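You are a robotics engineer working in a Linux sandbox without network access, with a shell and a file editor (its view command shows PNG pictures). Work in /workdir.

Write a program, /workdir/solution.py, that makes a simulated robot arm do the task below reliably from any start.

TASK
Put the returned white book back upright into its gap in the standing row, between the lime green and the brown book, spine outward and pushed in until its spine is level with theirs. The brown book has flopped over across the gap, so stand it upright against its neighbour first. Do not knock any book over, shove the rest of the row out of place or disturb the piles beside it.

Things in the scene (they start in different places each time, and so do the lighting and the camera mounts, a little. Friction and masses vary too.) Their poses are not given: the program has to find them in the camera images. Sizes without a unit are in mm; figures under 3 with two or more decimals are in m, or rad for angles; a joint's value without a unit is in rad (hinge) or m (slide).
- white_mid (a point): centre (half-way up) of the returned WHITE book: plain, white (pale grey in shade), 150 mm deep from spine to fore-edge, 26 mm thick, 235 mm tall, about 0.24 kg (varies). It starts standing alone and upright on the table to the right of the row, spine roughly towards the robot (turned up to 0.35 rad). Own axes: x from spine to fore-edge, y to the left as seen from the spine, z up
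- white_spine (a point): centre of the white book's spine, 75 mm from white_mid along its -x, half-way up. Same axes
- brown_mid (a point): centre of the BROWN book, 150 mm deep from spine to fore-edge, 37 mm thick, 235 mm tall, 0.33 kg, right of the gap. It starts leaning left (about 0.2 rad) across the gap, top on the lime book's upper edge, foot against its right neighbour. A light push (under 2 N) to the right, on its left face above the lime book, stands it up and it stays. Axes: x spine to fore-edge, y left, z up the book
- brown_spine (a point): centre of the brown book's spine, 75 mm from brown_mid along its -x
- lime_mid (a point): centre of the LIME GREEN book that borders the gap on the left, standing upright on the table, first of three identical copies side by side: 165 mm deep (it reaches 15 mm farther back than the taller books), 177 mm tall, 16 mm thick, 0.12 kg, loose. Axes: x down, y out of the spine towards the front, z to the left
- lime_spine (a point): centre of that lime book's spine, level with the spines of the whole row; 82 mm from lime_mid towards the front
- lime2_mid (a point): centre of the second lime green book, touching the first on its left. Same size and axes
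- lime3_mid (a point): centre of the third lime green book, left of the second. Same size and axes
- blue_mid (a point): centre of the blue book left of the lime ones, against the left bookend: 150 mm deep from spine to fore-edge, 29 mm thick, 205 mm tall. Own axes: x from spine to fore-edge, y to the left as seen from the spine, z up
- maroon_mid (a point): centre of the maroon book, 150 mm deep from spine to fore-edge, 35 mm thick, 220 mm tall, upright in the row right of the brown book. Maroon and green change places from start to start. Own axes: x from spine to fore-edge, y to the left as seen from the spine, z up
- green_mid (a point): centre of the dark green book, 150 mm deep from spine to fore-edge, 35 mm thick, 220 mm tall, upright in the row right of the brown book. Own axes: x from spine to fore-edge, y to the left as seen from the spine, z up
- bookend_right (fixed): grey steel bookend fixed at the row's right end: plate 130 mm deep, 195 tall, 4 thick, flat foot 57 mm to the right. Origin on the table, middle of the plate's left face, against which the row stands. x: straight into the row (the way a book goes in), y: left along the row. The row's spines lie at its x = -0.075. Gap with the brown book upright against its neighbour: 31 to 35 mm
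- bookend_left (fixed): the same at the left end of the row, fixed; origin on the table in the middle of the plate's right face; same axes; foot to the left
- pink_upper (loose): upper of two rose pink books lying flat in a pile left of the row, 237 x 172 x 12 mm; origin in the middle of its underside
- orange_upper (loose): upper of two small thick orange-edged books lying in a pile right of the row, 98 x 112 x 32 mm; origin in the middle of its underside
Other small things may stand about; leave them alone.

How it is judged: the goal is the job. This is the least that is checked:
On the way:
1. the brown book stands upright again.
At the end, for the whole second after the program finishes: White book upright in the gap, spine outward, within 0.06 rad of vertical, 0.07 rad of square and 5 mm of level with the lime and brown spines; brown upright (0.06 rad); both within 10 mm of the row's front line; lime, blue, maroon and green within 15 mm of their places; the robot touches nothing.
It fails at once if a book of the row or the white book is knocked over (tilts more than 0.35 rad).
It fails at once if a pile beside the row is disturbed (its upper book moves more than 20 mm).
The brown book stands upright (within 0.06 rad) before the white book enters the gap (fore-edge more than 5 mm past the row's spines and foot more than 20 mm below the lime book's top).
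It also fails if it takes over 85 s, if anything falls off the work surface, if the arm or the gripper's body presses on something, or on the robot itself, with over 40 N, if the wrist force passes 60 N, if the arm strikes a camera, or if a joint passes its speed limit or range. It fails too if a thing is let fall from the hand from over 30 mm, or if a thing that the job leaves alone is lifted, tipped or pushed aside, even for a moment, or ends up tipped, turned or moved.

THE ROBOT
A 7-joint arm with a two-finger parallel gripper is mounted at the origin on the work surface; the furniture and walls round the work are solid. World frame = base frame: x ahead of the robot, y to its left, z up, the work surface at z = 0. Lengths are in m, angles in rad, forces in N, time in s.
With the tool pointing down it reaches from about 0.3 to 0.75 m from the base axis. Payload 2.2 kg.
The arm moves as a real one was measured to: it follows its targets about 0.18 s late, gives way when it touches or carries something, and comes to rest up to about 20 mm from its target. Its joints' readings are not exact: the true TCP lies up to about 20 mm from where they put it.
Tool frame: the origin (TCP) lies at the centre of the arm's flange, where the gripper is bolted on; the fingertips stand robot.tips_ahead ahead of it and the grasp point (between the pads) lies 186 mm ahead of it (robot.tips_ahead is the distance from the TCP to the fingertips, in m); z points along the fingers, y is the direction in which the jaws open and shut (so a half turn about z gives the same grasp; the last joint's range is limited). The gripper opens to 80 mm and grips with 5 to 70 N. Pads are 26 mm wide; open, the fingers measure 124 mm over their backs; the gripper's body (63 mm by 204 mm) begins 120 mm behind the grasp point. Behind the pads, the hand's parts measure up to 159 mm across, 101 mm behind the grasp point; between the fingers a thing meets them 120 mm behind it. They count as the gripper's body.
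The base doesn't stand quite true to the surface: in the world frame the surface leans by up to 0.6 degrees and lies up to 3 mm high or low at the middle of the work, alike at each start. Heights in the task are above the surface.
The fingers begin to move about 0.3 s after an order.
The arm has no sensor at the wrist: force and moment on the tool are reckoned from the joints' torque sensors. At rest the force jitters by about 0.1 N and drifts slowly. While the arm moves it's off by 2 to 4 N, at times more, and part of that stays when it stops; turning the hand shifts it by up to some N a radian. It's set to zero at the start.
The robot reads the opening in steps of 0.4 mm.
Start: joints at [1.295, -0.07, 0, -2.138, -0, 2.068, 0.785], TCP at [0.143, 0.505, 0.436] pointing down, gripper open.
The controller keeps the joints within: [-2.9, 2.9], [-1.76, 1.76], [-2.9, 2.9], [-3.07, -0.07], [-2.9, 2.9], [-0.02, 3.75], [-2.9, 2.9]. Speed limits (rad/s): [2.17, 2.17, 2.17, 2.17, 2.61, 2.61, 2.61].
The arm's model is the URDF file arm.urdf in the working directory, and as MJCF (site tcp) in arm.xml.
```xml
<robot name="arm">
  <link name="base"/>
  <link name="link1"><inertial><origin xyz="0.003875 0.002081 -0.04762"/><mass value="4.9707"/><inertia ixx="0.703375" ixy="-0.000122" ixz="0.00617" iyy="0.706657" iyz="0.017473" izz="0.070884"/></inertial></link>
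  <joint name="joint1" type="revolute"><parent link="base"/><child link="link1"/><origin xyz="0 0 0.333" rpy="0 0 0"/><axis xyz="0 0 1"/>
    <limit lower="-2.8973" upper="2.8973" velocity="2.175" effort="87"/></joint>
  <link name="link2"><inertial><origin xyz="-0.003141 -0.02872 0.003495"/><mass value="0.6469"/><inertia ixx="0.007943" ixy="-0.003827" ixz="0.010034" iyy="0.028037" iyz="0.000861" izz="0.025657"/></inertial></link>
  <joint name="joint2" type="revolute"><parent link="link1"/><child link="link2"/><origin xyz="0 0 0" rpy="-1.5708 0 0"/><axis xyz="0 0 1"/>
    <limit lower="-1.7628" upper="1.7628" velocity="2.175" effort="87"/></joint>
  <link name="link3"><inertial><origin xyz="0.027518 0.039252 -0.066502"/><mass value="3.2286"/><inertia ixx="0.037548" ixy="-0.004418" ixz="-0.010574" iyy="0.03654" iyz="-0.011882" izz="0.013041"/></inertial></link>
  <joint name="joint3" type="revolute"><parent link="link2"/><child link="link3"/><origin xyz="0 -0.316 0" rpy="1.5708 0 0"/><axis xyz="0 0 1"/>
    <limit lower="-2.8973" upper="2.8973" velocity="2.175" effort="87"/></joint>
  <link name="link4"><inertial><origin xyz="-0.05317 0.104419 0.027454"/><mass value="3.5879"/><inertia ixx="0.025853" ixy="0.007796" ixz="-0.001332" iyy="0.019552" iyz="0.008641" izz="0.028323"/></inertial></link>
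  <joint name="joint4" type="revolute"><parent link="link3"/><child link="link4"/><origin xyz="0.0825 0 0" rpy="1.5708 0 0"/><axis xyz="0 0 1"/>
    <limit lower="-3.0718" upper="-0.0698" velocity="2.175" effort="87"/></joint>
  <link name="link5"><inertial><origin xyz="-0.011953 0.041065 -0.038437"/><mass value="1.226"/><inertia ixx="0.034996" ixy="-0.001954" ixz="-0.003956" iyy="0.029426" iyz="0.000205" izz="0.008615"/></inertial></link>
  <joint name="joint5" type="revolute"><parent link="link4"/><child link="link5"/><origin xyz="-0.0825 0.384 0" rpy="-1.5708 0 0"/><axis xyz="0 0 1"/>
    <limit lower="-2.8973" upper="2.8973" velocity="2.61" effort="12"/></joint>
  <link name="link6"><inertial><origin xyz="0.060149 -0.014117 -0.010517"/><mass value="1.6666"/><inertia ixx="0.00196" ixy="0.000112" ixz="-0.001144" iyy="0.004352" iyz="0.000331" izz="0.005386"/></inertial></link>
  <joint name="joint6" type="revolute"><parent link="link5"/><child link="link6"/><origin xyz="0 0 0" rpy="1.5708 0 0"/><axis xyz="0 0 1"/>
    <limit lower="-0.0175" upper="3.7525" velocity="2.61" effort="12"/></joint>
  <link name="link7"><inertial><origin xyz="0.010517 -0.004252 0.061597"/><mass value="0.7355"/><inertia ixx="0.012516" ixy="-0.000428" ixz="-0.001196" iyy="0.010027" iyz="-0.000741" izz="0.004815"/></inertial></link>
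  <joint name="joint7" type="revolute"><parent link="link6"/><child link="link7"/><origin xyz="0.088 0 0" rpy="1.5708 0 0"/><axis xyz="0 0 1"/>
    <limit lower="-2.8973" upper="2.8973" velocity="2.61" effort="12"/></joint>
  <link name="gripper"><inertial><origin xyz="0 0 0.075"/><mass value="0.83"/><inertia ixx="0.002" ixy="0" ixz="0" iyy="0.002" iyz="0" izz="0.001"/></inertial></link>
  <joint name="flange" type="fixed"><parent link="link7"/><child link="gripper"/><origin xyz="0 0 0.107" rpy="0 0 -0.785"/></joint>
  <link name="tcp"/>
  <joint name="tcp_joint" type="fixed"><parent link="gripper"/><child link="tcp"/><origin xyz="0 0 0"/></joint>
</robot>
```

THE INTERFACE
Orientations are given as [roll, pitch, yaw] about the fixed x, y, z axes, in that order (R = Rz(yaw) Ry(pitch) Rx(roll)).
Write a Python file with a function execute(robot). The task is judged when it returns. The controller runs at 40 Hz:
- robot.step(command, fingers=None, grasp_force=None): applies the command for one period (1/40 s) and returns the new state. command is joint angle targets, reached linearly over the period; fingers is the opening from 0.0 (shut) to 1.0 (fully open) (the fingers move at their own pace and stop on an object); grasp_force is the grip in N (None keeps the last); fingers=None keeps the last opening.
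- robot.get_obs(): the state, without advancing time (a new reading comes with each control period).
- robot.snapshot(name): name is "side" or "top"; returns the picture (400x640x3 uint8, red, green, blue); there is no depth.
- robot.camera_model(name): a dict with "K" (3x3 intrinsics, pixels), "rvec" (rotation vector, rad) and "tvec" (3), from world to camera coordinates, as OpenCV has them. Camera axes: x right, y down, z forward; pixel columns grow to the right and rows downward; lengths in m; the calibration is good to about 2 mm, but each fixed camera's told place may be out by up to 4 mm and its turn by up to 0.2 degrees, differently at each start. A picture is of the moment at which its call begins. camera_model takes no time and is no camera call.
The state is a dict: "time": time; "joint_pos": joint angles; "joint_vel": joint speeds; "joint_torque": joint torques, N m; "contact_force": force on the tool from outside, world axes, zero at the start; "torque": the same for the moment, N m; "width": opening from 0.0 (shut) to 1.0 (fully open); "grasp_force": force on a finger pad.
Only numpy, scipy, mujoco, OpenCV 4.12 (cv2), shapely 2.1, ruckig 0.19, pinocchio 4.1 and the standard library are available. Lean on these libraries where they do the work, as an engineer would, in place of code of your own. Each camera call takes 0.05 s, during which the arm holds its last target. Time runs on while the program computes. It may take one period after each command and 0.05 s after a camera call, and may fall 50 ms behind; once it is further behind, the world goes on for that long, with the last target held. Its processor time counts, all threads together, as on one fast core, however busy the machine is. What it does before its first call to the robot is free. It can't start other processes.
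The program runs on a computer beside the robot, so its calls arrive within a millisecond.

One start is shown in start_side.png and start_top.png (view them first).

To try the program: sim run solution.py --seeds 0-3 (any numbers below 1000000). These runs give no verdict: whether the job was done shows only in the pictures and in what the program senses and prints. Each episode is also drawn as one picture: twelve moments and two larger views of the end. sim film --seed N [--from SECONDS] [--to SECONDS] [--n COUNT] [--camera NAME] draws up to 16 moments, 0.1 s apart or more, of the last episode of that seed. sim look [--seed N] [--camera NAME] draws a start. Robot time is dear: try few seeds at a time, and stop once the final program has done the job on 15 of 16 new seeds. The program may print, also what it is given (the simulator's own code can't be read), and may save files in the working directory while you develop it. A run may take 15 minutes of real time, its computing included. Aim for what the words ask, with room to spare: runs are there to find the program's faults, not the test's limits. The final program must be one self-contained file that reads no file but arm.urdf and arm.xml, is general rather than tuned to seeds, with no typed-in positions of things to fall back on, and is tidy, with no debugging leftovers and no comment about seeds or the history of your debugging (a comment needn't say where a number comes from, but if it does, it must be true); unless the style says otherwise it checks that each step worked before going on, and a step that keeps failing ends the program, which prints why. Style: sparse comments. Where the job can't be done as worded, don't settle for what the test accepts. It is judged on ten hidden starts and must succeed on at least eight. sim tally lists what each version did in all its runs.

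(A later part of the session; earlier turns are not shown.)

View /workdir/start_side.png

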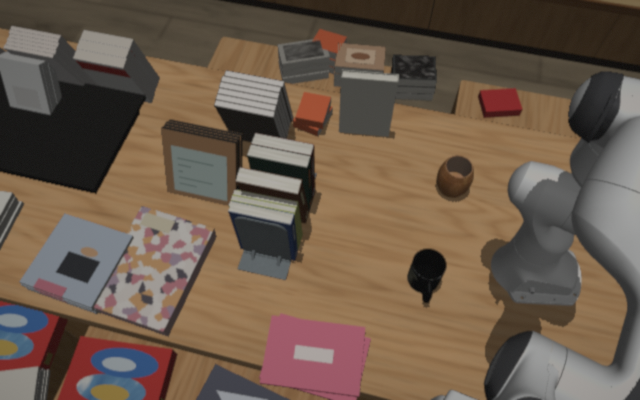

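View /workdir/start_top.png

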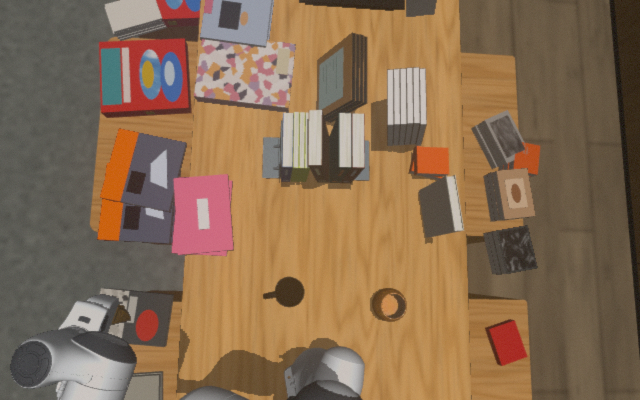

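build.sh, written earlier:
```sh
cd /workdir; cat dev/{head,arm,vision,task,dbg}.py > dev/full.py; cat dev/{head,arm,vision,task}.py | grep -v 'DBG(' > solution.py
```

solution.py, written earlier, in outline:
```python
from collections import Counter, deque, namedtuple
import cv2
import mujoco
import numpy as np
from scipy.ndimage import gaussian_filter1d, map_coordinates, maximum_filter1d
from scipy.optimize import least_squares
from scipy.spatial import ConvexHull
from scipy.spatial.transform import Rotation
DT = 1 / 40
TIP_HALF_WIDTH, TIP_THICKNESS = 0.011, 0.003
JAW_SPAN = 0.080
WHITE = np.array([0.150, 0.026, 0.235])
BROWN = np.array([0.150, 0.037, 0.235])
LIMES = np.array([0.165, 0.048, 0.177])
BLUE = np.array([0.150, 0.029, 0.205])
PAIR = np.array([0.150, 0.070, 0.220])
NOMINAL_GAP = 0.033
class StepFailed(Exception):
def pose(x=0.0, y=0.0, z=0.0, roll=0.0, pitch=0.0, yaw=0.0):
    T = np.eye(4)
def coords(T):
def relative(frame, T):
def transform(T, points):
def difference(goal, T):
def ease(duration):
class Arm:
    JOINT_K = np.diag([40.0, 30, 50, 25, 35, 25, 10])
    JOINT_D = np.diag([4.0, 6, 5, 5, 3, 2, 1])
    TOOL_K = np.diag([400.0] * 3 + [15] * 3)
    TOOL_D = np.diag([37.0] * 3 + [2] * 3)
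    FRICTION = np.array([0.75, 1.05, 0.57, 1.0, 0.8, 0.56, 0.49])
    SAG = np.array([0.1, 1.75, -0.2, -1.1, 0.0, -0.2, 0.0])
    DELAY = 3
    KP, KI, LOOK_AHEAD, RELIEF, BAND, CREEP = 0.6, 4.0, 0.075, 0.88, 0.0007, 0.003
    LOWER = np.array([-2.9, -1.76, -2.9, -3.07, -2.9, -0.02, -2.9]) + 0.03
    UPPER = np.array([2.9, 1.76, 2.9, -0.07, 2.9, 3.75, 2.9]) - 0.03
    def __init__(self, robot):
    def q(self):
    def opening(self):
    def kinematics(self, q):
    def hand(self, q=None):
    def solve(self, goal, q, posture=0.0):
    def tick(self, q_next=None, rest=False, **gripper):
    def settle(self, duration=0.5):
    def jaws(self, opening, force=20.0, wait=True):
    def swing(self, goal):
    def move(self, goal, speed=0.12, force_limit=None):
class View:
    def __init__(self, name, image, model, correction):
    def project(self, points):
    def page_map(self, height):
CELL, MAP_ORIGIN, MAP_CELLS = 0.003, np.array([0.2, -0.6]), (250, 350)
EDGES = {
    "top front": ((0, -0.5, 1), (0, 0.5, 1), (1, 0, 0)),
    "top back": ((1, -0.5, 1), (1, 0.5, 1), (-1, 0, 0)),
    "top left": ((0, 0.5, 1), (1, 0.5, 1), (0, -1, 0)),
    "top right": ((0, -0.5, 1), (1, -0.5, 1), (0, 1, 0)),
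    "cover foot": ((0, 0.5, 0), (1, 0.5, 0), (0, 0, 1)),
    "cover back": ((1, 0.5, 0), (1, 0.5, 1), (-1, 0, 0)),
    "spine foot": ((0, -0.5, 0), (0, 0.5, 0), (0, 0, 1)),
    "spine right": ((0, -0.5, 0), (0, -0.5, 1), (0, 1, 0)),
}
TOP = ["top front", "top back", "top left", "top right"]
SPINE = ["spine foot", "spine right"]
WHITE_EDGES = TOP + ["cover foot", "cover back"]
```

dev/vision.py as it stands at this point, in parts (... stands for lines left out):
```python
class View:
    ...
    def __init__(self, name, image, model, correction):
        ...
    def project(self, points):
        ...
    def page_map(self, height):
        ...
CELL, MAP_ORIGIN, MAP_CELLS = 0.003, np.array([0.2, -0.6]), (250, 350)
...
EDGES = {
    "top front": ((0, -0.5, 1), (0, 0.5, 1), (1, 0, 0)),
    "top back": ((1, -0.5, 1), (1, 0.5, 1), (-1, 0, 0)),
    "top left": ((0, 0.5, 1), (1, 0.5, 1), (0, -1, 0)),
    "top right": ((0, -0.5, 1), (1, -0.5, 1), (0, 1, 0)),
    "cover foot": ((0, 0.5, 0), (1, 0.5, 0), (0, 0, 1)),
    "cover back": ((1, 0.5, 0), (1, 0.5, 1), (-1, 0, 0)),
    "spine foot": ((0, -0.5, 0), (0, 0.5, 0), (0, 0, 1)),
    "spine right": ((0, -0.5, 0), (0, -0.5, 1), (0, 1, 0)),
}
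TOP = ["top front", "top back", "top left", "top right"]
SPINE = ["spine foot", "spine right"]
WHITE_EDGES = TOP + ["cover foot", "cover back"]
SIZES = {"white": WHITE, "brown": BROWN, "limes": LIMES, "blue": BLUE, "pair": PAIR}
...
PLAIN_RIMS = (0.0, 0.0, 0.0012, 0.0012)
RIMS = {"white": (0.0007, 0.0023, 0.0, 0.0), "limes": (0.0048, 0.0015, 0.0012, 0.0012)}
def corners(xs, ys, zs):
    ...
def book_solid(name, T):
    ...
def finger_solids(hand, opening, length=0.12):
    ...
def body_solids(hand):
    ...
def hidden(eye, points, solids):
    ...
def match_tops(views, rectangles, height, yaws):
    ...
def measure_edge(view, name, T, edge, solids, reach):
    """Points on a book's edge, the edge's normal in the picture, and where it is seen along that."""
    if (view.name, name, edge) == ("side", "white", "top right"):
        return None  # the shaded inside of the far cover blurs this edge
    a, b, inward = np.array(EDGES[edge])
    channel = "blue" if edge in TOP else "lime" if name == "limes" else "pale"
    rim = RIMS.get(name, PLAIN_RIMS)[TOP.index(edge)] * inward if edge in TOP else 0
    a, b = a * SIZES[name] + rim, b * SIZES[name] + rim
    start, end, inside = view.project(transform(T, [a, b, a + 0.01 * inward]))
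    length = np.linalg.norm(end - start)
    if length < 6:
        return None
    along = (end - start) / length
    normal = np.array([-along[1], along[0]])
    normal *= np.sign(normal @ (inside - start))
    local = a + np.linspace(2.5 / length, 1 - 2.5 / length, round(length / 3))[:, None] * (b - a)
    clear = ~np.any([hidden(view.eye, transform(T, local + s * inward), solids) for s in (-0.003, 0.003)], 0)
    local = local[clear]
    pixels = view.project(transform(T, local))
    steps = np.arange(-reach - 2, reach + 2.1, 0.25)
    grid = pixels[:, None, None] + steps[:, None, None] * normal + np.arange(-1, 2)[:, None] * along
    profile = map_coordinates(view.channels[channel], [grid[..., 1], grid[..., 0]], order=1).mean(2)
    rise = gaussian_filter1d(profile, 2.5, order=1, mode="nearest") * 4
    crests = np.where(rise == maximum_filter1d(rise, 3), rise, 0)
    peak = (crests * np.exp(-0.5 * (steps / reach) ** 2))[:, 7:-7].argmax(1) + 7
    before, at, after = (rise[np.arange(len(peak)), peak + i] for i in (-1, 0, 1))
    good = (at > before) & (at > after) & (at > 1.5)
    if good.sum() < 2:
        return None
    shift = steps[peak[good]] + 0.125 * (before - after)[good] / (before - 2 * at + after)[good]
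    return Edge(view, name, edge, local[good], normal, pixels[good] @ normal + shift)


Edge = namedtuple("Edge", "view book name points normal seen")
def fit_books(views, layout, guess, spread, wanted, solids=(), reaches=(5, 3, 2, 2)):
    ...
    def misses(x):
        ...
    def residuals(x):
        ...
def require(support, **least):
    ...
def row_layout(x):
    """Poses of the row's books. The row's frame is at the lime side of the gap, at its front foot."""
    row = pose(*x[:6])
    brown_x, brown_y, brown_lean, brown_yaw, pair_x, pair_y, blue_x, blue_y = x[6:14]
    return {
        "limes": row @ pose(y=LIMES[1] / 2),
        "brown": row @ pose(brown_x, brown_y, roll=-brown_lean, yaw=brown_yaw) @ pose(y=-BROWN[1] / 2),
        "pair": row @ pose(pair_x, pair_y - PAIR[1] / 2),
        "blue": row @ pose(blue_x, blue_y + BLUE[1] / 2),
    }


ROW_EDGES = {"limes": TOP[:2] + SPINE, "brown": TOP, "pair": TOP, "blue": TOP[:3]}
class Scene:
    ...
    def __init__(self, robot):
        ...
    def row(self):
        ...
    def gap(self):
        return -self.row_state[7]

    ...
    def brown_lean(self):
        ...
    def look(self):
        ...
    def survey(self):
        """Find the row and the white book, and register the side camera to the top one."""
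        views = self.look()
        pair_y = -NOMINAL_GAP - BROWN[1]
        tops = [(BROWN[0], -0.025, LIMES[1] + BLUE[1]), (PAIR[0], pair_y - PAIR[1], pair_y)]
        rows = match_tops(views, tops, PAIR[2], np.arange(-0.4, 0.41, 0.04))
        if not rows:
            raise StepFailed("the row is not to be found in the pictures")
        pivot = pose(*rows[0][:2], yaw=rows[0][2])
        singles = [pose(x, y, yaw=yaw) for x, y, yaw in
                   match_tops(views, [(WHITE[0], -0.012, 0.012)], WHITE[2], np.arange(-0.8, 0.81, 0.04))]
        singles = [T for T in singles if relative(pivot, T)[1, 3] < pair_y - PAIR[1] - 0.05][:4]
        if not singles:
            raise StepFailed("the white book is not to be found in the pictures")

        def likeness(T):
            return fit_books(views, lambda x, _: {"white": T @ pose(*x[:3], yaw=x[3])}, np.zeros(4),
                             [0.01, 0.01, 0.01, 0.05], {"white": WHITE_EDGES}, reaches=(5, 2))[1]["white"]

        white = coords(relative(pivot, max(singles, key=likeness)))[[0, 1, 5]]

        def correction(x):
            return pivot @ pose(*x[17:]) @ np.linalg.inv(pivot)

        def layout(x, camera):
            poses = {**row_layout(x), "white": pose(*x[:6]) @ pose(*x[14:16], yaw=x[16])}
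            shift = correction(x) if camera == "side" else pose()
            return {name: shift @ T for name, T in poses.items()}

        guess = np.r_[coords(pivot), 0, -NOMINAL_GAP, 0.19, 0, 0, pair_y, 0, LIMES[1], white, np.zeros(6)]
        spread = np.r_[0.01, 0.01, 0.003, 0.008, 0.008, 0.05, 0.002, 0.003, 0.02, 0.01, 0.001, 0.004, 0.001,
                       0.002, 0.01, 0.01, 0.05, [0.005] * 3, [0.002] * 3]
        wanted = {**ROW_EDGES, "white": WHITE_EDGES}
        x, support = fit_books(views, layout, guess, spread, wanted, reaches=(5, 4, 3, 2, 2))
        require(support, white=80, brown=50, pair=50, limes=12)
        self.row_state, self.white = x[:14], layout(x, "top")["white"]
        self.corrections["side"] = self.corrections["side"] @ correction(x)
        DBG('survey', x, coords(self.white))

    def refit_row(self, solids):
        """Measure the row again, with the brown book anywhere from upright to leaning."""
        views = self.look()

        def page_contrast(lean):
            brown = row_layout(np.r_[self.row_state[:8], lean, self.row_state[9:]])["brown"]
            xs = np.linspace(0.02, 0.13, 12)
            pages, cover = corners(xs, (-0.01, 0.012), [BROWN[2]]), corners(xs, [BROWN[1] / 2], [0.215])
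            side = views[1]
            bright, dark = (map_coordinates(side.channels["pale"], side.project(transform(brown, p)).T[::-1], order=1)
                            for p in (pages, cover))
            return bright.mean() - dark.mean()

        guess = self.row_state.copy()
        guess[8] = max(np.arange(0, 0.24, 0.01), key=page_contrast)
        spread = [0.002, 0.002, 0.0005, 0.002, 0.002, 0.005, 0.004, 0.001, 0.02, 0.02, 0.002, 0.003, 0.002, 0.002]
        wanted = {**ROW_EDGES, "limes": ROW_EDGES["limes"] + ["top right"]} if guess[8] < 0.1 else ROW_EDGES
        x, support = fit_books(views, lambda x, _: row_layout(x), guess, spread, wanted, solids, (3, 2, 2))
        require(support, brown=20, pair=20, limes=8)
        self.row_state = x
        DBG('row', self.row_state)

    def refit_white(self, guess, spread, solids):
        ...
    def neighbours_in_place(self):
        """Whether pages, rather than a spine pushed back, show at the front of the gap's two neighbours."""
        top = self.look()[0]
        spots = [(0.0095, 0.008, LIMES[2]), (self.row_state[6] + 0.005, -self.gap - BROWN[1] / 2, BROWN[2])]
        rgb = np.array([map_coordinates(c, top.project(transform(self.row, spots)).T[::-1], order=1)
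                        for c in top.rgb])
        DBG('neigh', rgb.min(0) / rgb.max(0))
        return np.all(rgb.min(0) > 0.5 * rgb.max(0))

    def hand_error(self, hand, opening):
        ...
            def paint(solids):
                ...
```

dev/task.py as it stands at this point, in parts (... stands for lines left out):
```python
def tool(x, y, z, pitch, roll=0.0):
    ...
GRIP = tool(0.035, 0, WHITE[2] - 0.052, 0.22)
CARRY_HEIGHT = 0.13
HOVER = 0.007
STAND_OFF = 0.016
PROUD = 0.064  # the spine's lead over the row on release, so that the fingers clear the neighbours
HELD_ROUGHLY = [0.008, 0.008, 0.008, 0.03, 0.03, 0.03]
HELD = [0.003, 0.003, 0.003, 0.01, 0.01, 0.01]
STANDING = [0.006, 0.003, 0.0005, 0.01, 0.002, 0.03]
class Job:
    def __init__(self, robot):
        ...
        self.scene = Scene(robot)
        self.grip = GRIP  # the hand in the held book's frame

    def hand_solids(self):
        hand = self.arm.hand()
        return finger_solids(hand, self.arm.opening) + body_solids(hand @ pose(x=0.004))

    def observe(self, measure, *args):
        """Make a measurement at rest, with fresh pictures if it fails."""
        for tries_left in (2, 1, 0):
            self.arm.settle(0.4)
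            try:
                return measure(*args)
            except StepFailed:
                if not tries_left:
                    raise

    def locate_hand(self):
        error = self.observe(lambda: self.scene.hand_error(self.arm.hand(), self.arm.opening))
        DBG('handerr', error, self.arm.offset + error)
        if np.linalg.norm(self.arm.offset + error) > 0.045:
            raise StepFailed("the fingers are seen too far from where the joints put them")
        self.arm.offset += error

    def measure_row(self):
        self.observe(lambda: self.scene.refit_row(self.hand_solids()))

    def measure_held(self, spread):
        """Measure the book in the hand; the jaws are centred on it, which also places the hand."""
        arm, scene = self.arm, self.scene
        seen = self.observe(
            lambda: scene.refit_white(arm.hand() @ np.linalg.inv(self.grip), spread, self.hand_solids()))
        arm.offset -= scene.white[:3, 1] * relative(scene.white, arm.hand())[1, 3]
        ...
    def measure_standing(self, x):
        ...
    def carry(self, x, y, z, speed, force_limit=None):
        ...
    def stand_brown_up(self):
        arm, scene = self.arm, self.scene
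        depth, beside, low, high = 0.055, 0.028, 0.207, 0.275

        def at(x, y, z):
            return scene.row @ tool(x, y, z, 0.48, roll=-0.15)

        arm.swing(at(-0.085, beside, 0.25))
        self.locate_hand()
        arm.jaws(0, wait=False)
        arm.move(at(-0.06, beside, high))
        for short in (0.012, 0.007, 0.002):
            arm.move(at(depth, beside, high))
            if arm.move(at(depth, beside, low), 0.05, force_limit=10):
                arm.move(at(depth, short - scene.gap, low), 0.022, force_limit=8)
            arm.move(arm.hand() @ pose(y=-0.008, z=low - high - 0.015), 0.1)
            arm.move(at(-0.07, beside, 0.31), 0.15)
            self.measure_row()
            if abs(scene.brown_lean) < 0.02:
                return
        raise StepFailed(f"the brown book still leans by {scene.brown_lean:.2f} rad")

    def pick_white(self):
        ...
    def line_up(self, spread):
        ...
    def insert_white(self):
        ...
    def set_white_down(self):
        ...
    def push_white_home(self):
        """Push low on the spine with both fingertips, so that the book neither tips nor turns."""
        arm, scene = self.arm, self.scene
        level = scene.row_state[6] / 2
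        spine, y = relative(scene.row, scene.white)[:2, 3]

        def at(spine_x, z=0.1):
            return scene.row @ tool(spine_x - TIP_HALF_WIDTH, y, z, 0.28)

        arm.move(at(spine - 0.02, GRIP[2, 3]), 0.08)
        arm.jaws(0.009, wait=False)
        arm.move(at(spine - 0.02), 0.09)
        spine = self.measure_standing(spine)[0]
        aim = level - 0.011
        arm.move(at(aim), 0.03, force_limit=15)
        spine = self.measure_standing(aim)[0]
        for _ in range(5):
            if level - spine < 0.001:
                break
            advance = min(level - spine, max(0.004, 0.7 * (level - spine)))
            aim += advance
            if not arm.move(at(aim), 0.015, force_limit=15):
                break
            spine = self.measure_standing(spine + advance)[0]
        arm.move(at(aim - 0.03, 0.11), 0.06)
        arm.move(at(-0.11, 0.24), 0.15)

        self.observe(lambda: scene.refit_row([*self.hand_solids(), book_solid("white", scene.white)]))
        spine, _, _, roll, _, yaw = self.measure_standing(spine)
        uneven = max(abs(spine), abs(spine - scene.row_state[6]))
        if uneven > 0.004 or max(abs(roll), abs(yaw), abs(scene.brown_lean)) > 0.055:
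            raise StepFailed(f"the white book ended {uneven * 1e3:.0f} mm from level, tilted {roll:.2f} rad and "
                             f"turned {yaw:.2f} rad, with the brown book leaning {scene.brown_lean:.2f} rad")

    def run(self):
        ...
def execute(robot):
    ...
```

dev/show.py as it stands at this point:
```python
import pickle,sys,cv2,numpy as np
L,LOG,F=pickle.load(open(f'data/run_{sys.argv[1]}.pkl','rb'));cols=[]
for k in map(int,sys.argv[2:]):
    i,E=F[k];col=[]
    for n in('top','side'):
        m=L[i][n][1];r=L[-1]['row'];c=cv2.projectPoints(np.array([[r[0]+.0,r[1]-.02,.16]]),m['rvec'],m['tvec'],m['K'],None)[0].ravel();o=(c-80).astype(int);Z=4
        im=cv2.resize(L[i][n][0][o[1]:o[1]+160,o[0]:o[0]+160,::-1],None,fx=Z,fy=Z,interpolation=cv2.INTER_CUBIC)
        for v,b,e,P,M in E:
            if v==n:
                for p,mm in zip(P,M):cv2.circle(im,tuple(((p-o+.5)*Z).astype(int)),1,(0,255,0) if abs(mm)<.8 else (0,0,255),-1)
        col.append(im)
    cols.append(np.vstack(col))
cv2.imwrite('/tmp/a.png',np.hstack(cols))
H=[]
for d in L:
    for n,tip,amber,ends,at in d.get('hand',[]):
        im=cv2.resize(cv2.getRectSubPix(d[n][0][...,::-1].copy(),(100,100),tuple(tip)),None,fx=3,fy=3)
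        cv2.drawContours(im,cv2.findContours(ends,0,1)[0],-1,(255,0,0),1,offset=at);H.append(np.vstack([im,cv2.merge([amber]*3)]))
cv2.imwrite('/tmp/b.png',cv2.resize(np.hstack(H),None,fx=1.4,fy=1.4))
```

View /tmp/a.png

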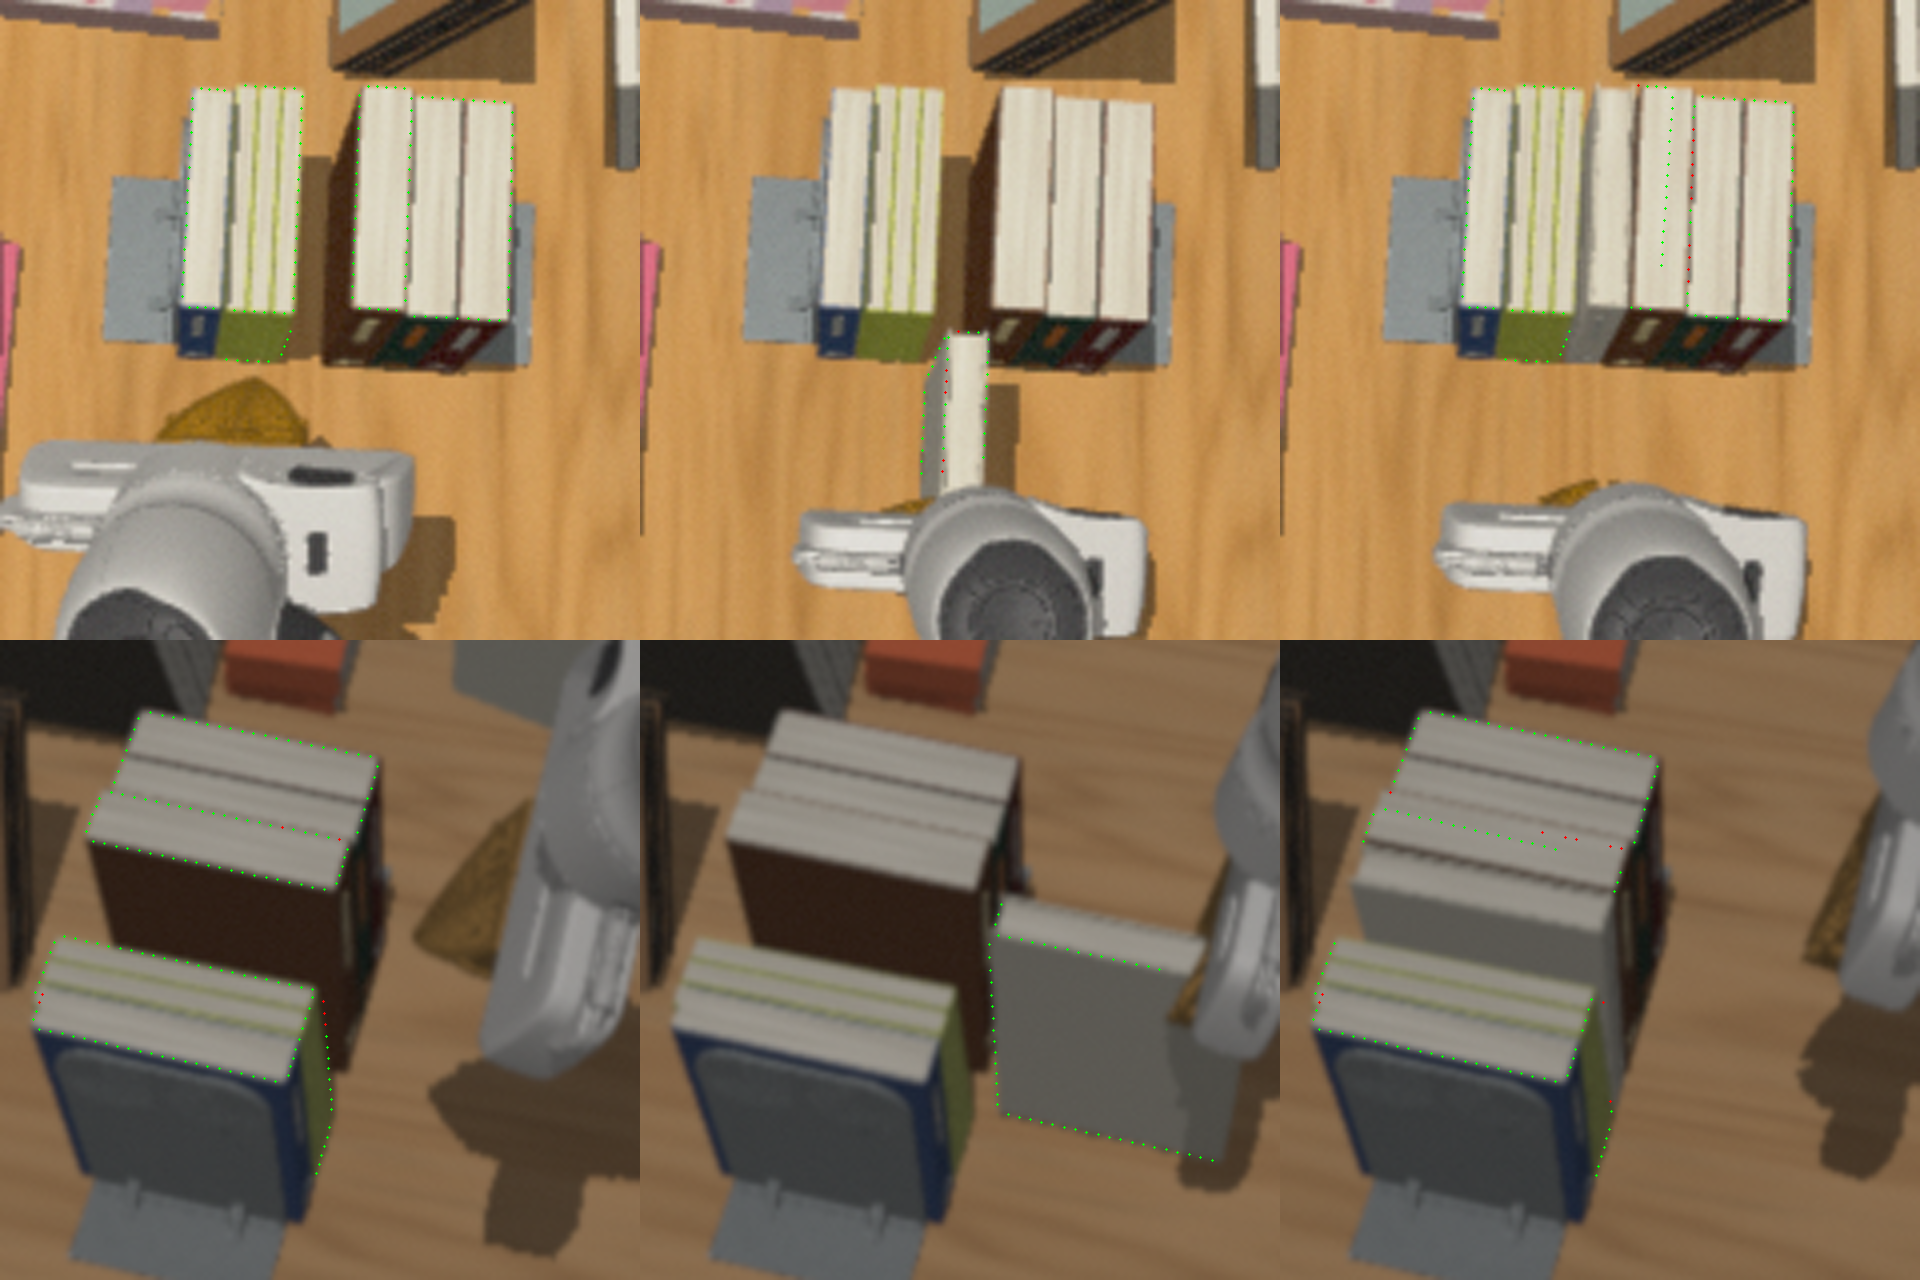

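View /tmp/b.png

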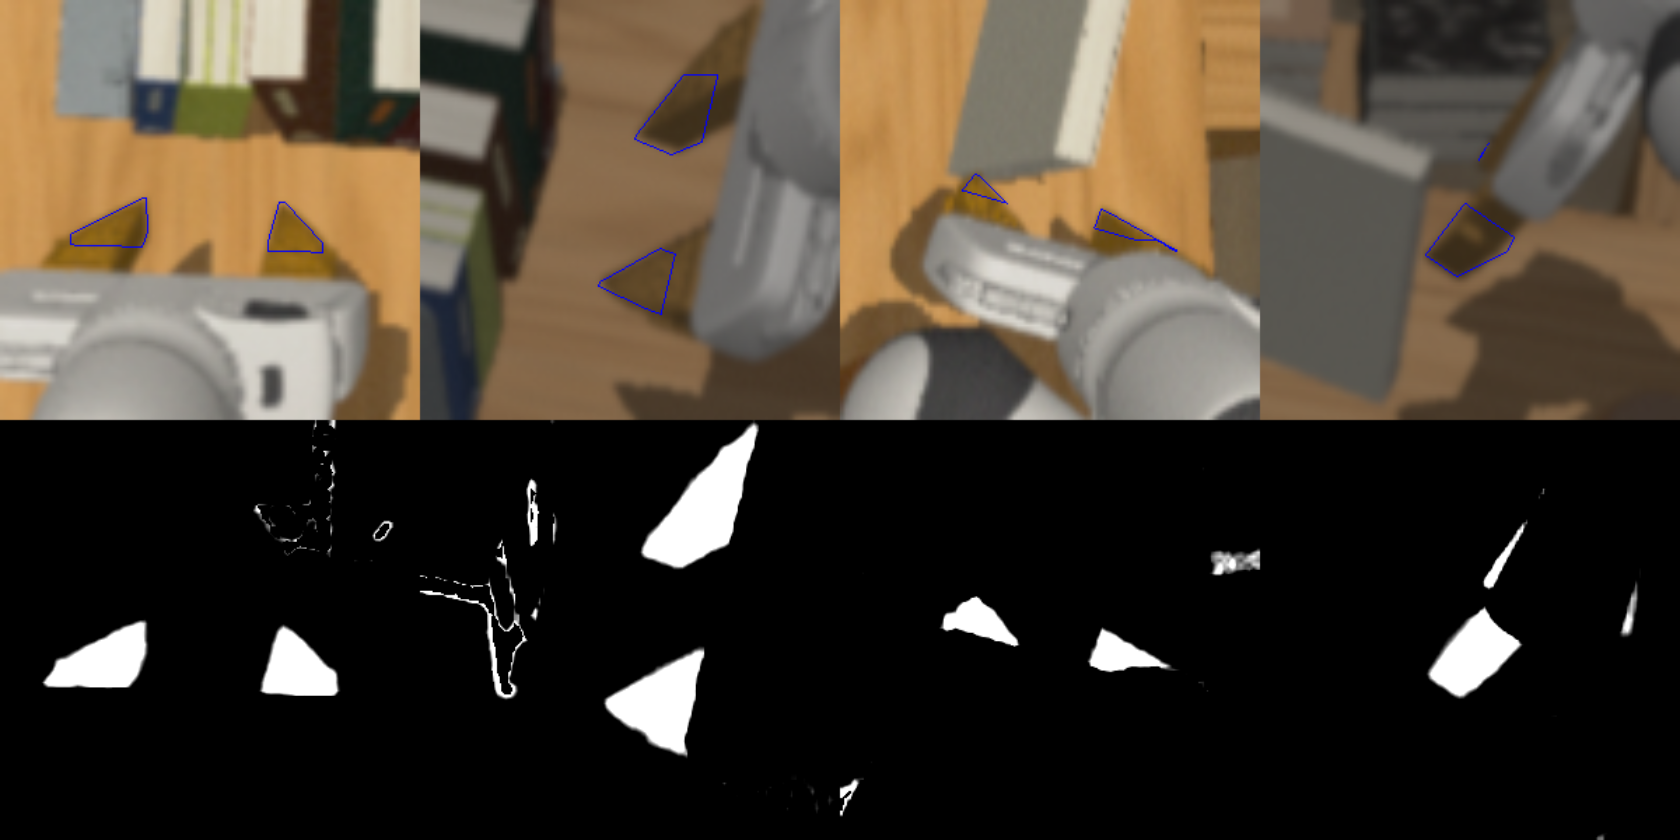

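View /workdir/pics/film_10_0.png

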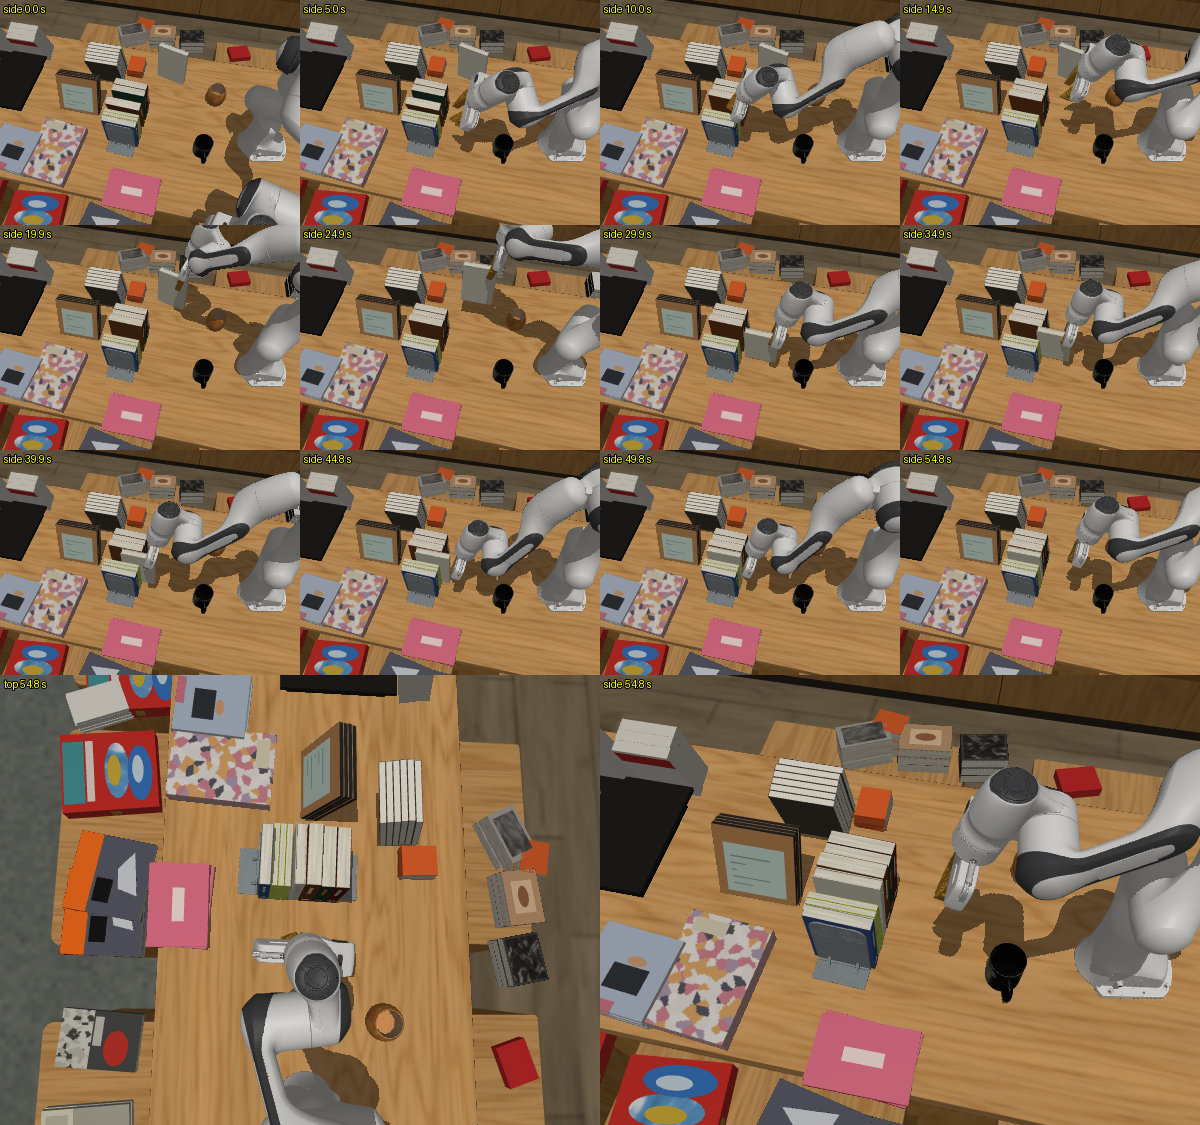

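```bash
cd /workdir; python - <<'E'
s=open('dev/vision.py').read()
s=s.replace("brown_x, brown_y, brown_lean, brown_yaw, pair_x, pair_y, blue_x, blue_y = x[6:14]\n","brown_x, brown_slack, brown_lean, brown_yaw, pair_x, pair_y, blue_x, blue_y = x[6:14]\n    brown_y = pair_y + BROWN[1] + brown_slack\n")
s=s.replace("        return -self.row_state[7]\n",'''        """Width of the gap at the height of the lime book's top."""
        brown = relative(self.row, row_layout(self.row_state)["brown"])
        return -transform(brown, (0.03, BROWN[1] / 2, LIMES[2]))[1]

    @property
    def brown_spine(self):
        return self.row_state[6]
''')
s=s.replace("(self.row_state[6] + 0.005","(self.brown_spine + 0.005")
s=s.replace("0, -NOMINAL_GAP, 0.19,","0, 0, 0.19,").replace("0.05, 0.002, 0.003, 0.02,","0.05, 0.002, 0.0003, 0.02,").replace("0.004, 0.001, 0.02, 0.02,","0.004, 0.0005, 0.02, 0.02,")
s=s.replace('''    def refit_row(self, solids):
        """Measure the row again, with the brown book anywhere from upright to leaning."""''','''    def refit_row(self, solids, leans):
        """Measure the row again, with the brown book near one of the given leans."""''').replace("max(np.arange(0, 0.24, 0.01), key","max(leans, key")
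s=s.replace("(at > 1.5)",'(at > (3 if channel == "blue" else 1.5))')
open('dev/vision.py','w').write(s)
s=open('dev/task.py').read()
s=s.replace('''    def measure_row(self):
        self.observe(lambda: self.scene.refit_row(self.hand_solids()))

''','').replace("self.measure_row()","self.observe(lambda: scene.refit_row(self.hand_solids(), np.arange(0, 0.24, 0.01)))")
s=s.replace('scene.white)]))','scene.white)], [0.0]))').replace("scene.row_state[6]","scene.brown_spine").replace("0.207, 0.275","0.205, 0.275")
s=s.replace("def observe(self, measure, *args)","def observe(self, measure)").replace("measure(*args)","measure()")
open('dev/task.py','w').write(s)
E
bash dev/build.sh
cat > dev/f.py <<'E'
import pickle,sys,numpy as np
sys.path.insert(0,'.');from solution import *
np.set_printoptions(linewidth=220,suppress=True,precision=1)
L,LOG,F=pickle.load(open(f'data/run_{sys.argv[1]}.pkl','rb'))
class R:tips_ahead=.2053;get_obs=lambda s:LOG[0][1]
a=Arm(R());t=list(map(float,sys.argv[2:]));row=pose(*L[-1]['row'][:6])
for q,o in LOG[::6]:
    if any(x<o['time']<y for x,y in zip(t[::2],t[1::2])):
        a.offset=next((d for d in L if d['obs']['time']>o['time']),L[-1])['offset'];print('%.2f'%o['time'],relative(row,a.hand(o['joint_pos']))[:3,3]*1e3,o['contact_force'],o['torque']*10,round(o['width']*80,1),round(o['grasp_force'],1))
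E
python dev/f.py 7418 7 11.3 20.5 23.5; sim run dev/full.py --seeds 2-4 | grep -v match
```

```text
7.09 [ 55.6  28.1 262.8] [ 4.3 -5.4  4.8] [-4.  -1.7 -5.6] 0.4 0.0
7.24 [ 55.3  28.3 253.1] [ 6.9 -6.2  2.7] [-5.6 -3.6 -6.7] 0.4 0.0
7.39 [ 55.2  28.2 241.8] [ 5.9 -6.4  4.1] [-5.5 -3.3 -6.7] 0.4 0.0
7.54 [ 55.2  28.1 230.4] [ 5.3 -5.5  3.7] [-4.5 -2.1 -6. ] 0.4 0.0
7.69 [ 55.1  28.1 220.4] [ 5.8 -6.   4.1] [-5.  -3.2 -6.4] 0.4 0.0
7.84 [ 55.1  28.1 213.2] [ 5.6 -6.5  5. ] [-5.5 -3.6 -6.7] 0.4 0.0
7.99 [ 55.1  28.2 209. ] [ 5.1 -7.1  4.3] [-6.4 -2.5 -7.1] 0.4 0.0
8.14 [ 55.   28.3 207.3] [ 5.7 -5.6  4.7] [-4.2 -3.6 -6. ] 0.4 0.0
8.29 [ 55.   28.4 207.1] [ 5.3 -6.3  5.1] [-5.4 -3.5 -6.5] 0.4 0.0
8.44 [ 55.1  28.2 207.1] [ 4.8 -6.3  5.2] [-5.3 -2.8 -6.5] 0.4 0.0
8.59 [ 55.   27.4 206.8] [ 5.3 -5.9  4.1] [-4.9 -2.6 -6.2] 0.4 0.0
8.74 [ 55.   26.4 206.4] [ 5.3 -5.7  3.9] [-4.3 -2.3 -6. ] 0.4 0.0
8.89 [ 55.4  24.7 206.2] [ 4.9 -4.7  3.5] [-3.1 -1.4 -5. ] 0.4 0.0
9.04 [ 55.8  21.8 206.1] [ 4.1 -6.2  2.7] [-5.6  0.6 -6.2] 0.4 0.0
9.19 [ 55.8  17.8 206.3] [ 5.5 -6.5  4.2] [-5.7 -2.9 -6.6] 0.4 0.0
9.34 [ 55.5  13.  206.8] [ 7.1 -4.5  3.1] [-2.9 -4.2 -5.2] 0.4 0.0
9.49 [ 55.1   7.7 207. ] [ 6.4 -5.4  1.8] [-4.5 -2.1 -6. ] 0.4 0.0
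9.64 [ 55.    2.2 207. ] [ 5.2 -6.6  3.4] [-5.9 -1.6 -6.6] 0.4 0.0
9.79 [ 55.   -3.5 206.9] [ 4.9 -5.7  3. ] [-4.8 -1.  -5.9] 0.4 0.0
9.94 [ 55.1  -8.8 206.9] [ 5.3 -6.   4.1] [-5.1 -2.5 -6.3] 0.4 0.0
10.09 [ 55.1 -13.6 206.9] [ 5.5 -3.7  3.9] [-1.4 -2.6 -4.2] 0.4 0.0
10.24 [ 55.1 -17.5 206.9] [ 5.8 -5.3  3. ] [-4.1 -2.2 -5.7] 0.4 0.0
10.39 [ 55.1 -20.3 206.9] [ 4.8 -4.3  2.9] [-1.9 -0.8 -4.6] 0.4 0.3
10.54 [ 55.1 -20.7 207. ] [ 5. -3.  3.] [ 0.6 -1.  -3.4] 0.4 0.6
10.69 [ 55.1 -20.9 207. ] [ 5.6 -2.3  3.1] [ 2.7 -1.9 -2.8] 0.4 1.0
10.84 [ 55.1 -21.1 207. ] [ 4.9 -1.4  4.2] [ 5.2 -1.7 -1.6] 0.4 1.5
10.99 [ 55.1 -21.3 207. ] [ 4.9 -0.5  3.3] [ 7.2 -1.  -0.8] 0.4 1.9
11.14 [ 55.  -21.3 207.2] [ 5.  -1.3  2.4] [ 6.4 -0.9 -0.8] 0.4 1.7
11.29 [ 53.7 -21.9 210. ] [ 5.1 -3.8 -0. ] [ 1.5  0.5 -2.7] 0.4 1.2
20.53 [-112.3 -347.5  183. ] [ 6.4 -7.   2.9] [-9.5 -7.5 -6.3] 56.8 0.0
20.68 [-112.3 -347.5  183. ] [ 6.4 -7.1  2.9] [-9.3 -7.6 -6.3] 42.1 0.0
20.83 [-112.3 -347.5  183. ] [ 6.4 -7.1  3.1] [-9.3 -7.7 -6.3] 38.3 0.0
20.98 [-112.3 -347.5  183. ] [ 6.3 -7.1  3. ] [-9.2 -7.5 -6.2] 37.9 0.0
21.13 [-112.3 -347.5  183. ] [ 6.3 -7.   2.9] [-9.2 -7.5 -6.2] 37.9 0.0
21.28 [-112.3 -347.5  183. ] [ 6.2 -6.8  3. ] [-9.  -7.5 -6.3] 36.0 0.0
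21.43 [-112.3 -347.6  183. ] [ 6.9 -7.   2.7] [-12.7  -8.7  -6.5] 24.0 50.0
21.58 [-112.3 -347.7  183.1] [ 5.7 -7.1  1.3] [-13.7  -4.9  -6.6] 24.0 50.0
21.73 [-112.3 -347.7  183.1] [ 5.8 -7.   0.9] [-13.8  -4.8  -6.6] 24.0 50.0
21.88 [-112.3 -347.7  183.1] [ 5.7 -7.   1.3] [-13.5  -5.   -6.5] 24.0 50.0
22.03 [-112.3 -347.8  183.2] [ 5.9 -6.3 -0.2] [-10.9  -4.7  -6. ] 24.0 50.0
22.18 [-112.7 -347.9  183.4] [ 6.3 -7.8 -1.7] [-12.2  -5.8  -6.9] 24.0 50.0
22.33 [-113.7 -346.7  185.7] [ 6.5 -8.6 -3.5] [-12.4  -3.   -7.3] 23.6 50.0
22.48 [-113.2 -346.7  196.2] [ 4.4 -8.9 -4.3] [-13.1   0.7  -6.6] 23.6 50.0
22.63 [-112.7 -347.4  215.3] [ 6.  -9.2 -3.7] [-13.5  -2.1  -7.4] 23.6 50.0
22.78 [-112.7 -347.5  237.5] [ 6.2 -9.1 -3.3] [-13.3  -2.6  -7.4] 23.6 50.0
22.93 [-112.7 -347.3  259.1] [ 5.1 -7.8 -3.9] [-11.6  -0.3  -6.5] 23.6 50.0
23.08 [-112.6 -347.4  278.7] [ 6.8 -9.3 -2.4] [-13.4  -4.1  -7.8] 23.6 50.0
23.23 [-112.6 -347.7  294.6] [ 5.8 -7.8 -2.1] [-10.9  -2.4  -6.5] 23.6 50.0
23.38 [-112.7 -347.9  305.5] [ 4.9 -9.  -3. ] [-13.2  -0.5  -6.8] 23.6 50.0
seed 2: ran (54.62 s, 2.12 s of it while the program computed)
  peaks (forces smoothed over 0.04 s; joint_speed as a share of its limit): {'wrist_N': 3.71, 'joint_speed': 0.51}
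  printed:
       sup {'limes': 46, 'brown': 98, 'pair': 109, 'blue': 53, 'white': 130} 0.5 survey [ 555.    28.     1.5   -6.    -9.   -94.9   -0.    -0.   191.7   -2.6   -0.2  -72.3    0.2   47.8 -123.8 -349.8  368.5    2.2    5.8   -4.    -0.    -1.6    2.8] [ 398.5 -308.5    2.5   -8.9   -6.2  273.7]
       top 0.86   side 0.88 4.3 handerr [ -3.2  -2.  -10.9] [ -3.2  -2.  -10.9]
       move True dF [ 0.1 -0.   0.1] [3.8 3.4 3.6]
       move True dF [ 0.  -0.7 -2.8] [2.5 2.7 0.3]
       sup {'limes': 88, 'brown': 98, 'pair': 69, 'blue': 53} 12.2 row [554.9  27.    1.8  -5.9  -9.5 -94.3  -0.    0.1   4.6  -4.2  -0.3 -71.6   0.2  48.9]
       top 0.88   side 0.87 16.5 handerr [ 4.3 18.4 14.2] [ 1.1 16.4  3.3]
       move True dF [-4.6 -1.  -2.7] [-0.2  1.4  0.7]
     20.3 width 24.0 50.0
       sup {'white': 85} 27.1 white [-11.2 -11.2   2.6   7.9  33.    3.6] [-186.   -27.9   27.8    8.3   32.6    3.8]
       sup {'white': 85} 28.9 white [-0.  -1.2  0.1 -1.2  0.6 -1.1] [-165.9  -18.1    7.4   -1.     0.5   -1.1]
       sup {'white': 84} 30.0 white [-0.1  0.   0.1 -0.5  0.9 -1.5] [-166.2  -17.     7.1   -1.3    0.9   -0.6]
       move True dF [-1.2  0.1 -2.1] [1.5 2.8 0.5]
     32.0 neigh [852.2 857.9]
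       sup {'white': 72} 32.6 white [-0.6 -0.1 -0.6 -0.3 -0.5  0.4] [-141.8  -16.8    6.4   -0.    -0.1    0.6]
       move True dF [-2.3 -3.1 -1. ] [1.  0.2 2.4]
       move False dF [-2.4 -1.2 -0.2] [0.4 1.3 7.1]
       sup {'white': 49} 37.5 white [-0.3  0.6  0.6 -2.5 -2.1 -1.4] [-62.7 -16.2   1.9  -2.8  -5.2  -1.6]
       sup {'white': 84} 41.5 white [-0.5 -1.2  0.5 -0.4 -0.6  3.2] [-63.2 -17.4   0.5  -0.4  -0.6   1.6]
       move True dF [-4.7 -1.1 -2.3] [0.3 2.  1.9]
       sup {'white': 69} 44.9 white [-7.2  0.3  0.4 -2.8 -0.6  0. ] [-18.2 -17.1   0.4  -2.8  -0.6   1.6]
       move True dF [-0.9 -1.5 -0.9] [1.8 1.9 0.9]
       sup {'white': 69} 46.8 white [ 0.1  0.1  0.4 -3.6 -0.5 -0.9] [ -5.4 -17.    0.4  -3.6  -0.5   0.7]
       move True dF [-1.6 -2.1 -0.3] [0.1 0.1 1.7]
       sup {'white': 69} 48.1 white [ 0.1  0.1  0.4 -3.2 -0.4  1.3] [ -1.4 -17.    0.4  -3.2  -0.4   2. ]
       move True dF [-0.3 -0.9 -0.6] [0.5 0.3 0.7]
       sup {'white': 67} 49.3 white [-0.1  0.1  0.4 -3.2 -0.4 -1.3] [ -0.1 -16.8   0.4  -3.2  -0.4   0.7]
       sup {'limes': 77, 'brown': 83, 'pair': 69, 'blue': 53} 52.3 row [554.7  27.8   2.   -6.6  -9.5 -94.1   0.2   0.3   0.9  -3.1  -0.  -72.4   0.4  48. ]
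       sup {'white': 71} 53.1 white [ 0.2 -0.4  0.3 -4.4 -0.2 -0.5] [  0.2 -18.    0.3  -4.4  -0.2   0. ]
    The white book is back in the row.
    data/run_674.pkl
seed 3: ran (54.66 s, 2.03 s of it while the program computed)
  peaks (forces smoothed over 0.04 s; joint_speed as a share of its limit): {'wrist_N': 3.64, 'joint_speed': 0.5}
  printed:
       sup {'limes': 45, 'brown': 98, 'pair': 109, 'blue': 53, 'white': 130} 0.5 survey [ 525.4   12.     0.7  -13.7   -4.6   22.2    0.1   -0.   189.9   -0.6    0.   -72.9   -0.1   47.4 -130.2 -329.1  210.3   -0.1    1.8    1.7   -1.6   -1.4   -1.1] [ 402.5 -319.8    4.6  -14.4   -1.6  232.5]
       top 0.89   side 0.84 4.4 handerr [ -5.7  -4.1 -12.4] [ -5.7  -4.1 -12.4]
       move True dF [-1.7 -3.1 -2. ] [ 2.3 -0.   0.8]
       move True dF [-1.9 -0.2 -2.5] [ 0.8  3.2 -0.1]
       sup {'limes': 86, 'brown': 96, 'pair': 69, 'blue': 53} 12.3 row [525.5  10.7   1.2 -13.5  -4.8  21.9  -0.    0.2   4.9  -2.9  -0.  -71.8  -0.3  48.9]
       top 0.86   side 0.88 16.5 handerr [ 5.5 16.4 15.9] [-0.2 12.3  3.5]
       move True dF [-1.8 -0.5 -2.9] [1.  2.7 0.1]
     20.3 width 24.0 50.0
       sup {'white': 93} 27.0 white [-9.8 -8.5 -1.3 11.  23.   2.8] [-184.7  -25.3   23.8   11.4   22.7    2.9]
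       sup {'white': 91} 28.7 white [-0.7 -0.6  0.5 -2.7  3.1 -4.6] [-166.6  -17.6    7.7   -2.6    3.    -4.5]
       sup {'white': 92} 29.7 white [-0.2  0.   0.1  0.   1.2 -0.4] [-166.4  -17.3    6.8   -1.2    1.7   -0.8]
       move True dF [-3.8 -1.5 -2.6] [0.1 0.8 0.9]
     31.8 neigh [880.2 877.5]
       sup {'white': 73} 32.4 white [ 0.   0.2 -0.  -0.4  0.1 -1.4] [-141.1  -16.6    6.9   -0.3    0.4   -1.1]
       move True dF [-2.  -1.6 -1.3] [1.1 2.4 2.2]
       move False dF [-0.4 -0.2  0. ] [1.4 2.5 6.2]
       sup {'white': 52} 37.3 white [-0.5 -0.5 -0.7 -2.  -0.   2.6] [-63.2 -17.5  -0.1  -2.2  -2.8   2.2]
       sup {'white': 88} 41.3 white [-0.5 -0.5  0.2 -0.3 -0.2  0.5] [-63.7 -18.    0.2  -0.3  -0.2   2.6]
       move True dF [-3.5 -2.4 -3.5] [0.7 1.2 0.9]
       sup {'white': 71} 44.8 white [-9.8 -0.4  0.  -2.9 -0.3  9.1] [-20.8 -18.4   0.   -2.9  -0.3  11.7]
       move True dF [-1.  -2.3 -1.3] [1.3 1.1 0.7]
       sup {'white': 68} 46.8 white [-0.8  0.6  0.1 -1.8 -0.1 -1.5] [ -7.  -17.8   0.1  -1.8  -0.1  10.2]
       move True dF [-1.2 -0.8 -0.5] [0.3 1.8 1. ]
       sup {'white': 69} 48.1 white [ 0.1  0.4  0.  -0.9 -0.  -0.6] [ -2.  -17.4   0.   -0.9  -0.    9.6]
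       move True dF [-0.7  0.  -0. ] [0.1 1.6 0.7]
       sup {'white': 69} 49.3 white [-0.1  0.1  0.  -0.3  0.   0.6] [ -0.1 -17.3   0.   -0.3   0.   10.2]
       sup {'limes': 80, 'brown': 73, 'pair': 69, 'blue': 53} 52.3 row [525.2  10.8   1.4 -13.8  -4.2  22.4  -0.    0.3  -1.2   1.8   0.  -71.9  -0.2  48.8]
       sup {'white': 72} 53.1 white [ 0.2 -0.  -0.  -0.2  0.2 -0.4] [  0.  -17.4  -0.   -0.2   0.2   9.4]
    The white book is back in the row.
    data/run_9374.pkl
seed 4: ran (54.93 s, 2.17 s of it while the program computed)
  peaks (forces smoothed over 0.04 s; joint_speed as a share of its limit): {'wrist_N': 4.95, 'joint_speed': 0.5}
  printed:
       sup {'limes': 45, 'brown': 97, 'pair': 109, 'blue': 55, 'white': 125} 0.5 survey [ 583.4   41.3   -3.7  -13.4   -4.9 -101.2    0.1   -0.   194.7   -0.4   -0.1  -74.1    0.1   47.1 -154.9 -382.6  232.     5.2   -1.3   -0.6   -1.1   -0.7    2.5] [ 390.6 -323.6    0.7  -14.2   -1.7  130.8]
       top 0.91   side 0.79 4.4 handerr [-10.5  -1.  -14.8] [-10.5  -1.  -14.8]
       move True dF [-0.5 -0.9 -1.5] [2.3 3.1 1.9]
       move True dF [-1.8 -2.5 -2.2] [0.4 1.5 0.8]
       sup {'limes': 82, 'brown': 95, 'pair': 70, 'blue': 55} 12.3 row [ 583.2   40.    -3.4  -13.2   -5.2 -102.3    0.3    0.1    2.3    0.     0.1  -72.7    0.1   48.6]
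       top 0.86   side 0.87 16.8 handerr [ 3.  16.  12.3] [-7.5 15.  -2.5]
       move True dF [-2.9 -1.4 -1.4] [1.4 2.1 0.7]
     20.6 width 24.0 50.0
       sup {'white': 86} 27.5 white [ -9.3 -10.7  -0.5   1.7  27.2  -2.6] [-184.2  -28.1   24.8    2.1   26.9   -2.5]
       sup {'white': 84} 29.2 white [-0.3 -1.2 -0.  -2.9  0.3 -1.3] [-166.2  -18.8    7.3   -2.7    0.2   -1.3]
       sup {'white': 84} 30.2 white [ 0.1 -0.1 -0.3  0.3 -1.   0.3] [-165.9  -17.8    6.7   -0.7   -1.1   -0.7]
       move True dF [-2.3 -1.7 -1. ] [0.6 1.5 1.4]
     32.3 neigh [969.3 978.5]
       sup {'white': 71} 32.9 white [-0.4  0.1 -0.1  0.1  0.7  1.2] [-141.5  -17.5    6.9    0.3    1.     1.3]
       move True dF [-0.3 -1.  -1.1] [2.7 2.3 2.5]
       move False dF [ 0.1 -1.1 -0.4] [2.9 0.4 6.2]
       sup {'white': 49} 37.8 white [-0.3  0.  -1.3 -1.4  1.6 -1.5] [-62.8 -17.7  -0.   -1.9  -1.5  -1.8]
       sup {'white': 94} 41.9 white [-0.2 -0.9  0.2  2.1 -0.   3.1] [-63.  -18.6   0.2   2.1  -0.    1.3]
       move True dF [-5.7 -0.4 -2.3] [-0.2  3.2  2.1]
       sup {'white': 73} 45.3 white [-6.4  0.3  0.  -0.2 -0.1  1.4] [-17.2 -18.3   0.   -0.2  -0.1   2.7]
       move True dF [-1.5 -1.  -2.5] [0.3 1.1 1.5]
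       sup {'white': 71} 47.2 white [-0.2 -1.1  0.  -5.5  0.1  1.1] [ -5.2 -19.4   0.   -5.5   0.1   3.9]
       move True dF [-1.1 -0.5 -1.2] [1.2 1.9 0.6]
       sup {'white': 70} 48.5 white [-0.1 -0.8  0.  -9.5  0.2 -1. ] [ -1.4 -20.3   0.   -9.5   0.2   2.8]
       move True dF [-1.6 -1.2 -0.2] [0.  0.2 1.1]
       sup {'white': 85} 49.6 white [  0.2  -7.7   0.2 -42.5  -0.1  -1.7] [  0.3 -28.    0.2 -42.5  -0.1   1.2]
       sup {'limes': 77, 'brown': 73, 'pair': 70, 'blue': 55} 52.6 row [ 583.    39.9   -3.2  -13.8   -5.3 -101.1    0.4    0.3   -1.4    0.4    0.1  -72.7    0.3   48.6]
       sup {'white': 90} 53.4 white [  0.2  -0.8   0.1 -44.4  -0.    2.7] [  0.6 -28.6   0.1 -44.4  -0.    2.6]
    The white book is back in the row.
    data/run_2350.pkl
seed 2 drawn, picture: /workdir/pics/film_13_2.png
seed 3 drawn, picture: /workdir/pics/film_13_3.png
seed 4 drawn, picture: /workdir/pics/film_13_4.png
3 run
```

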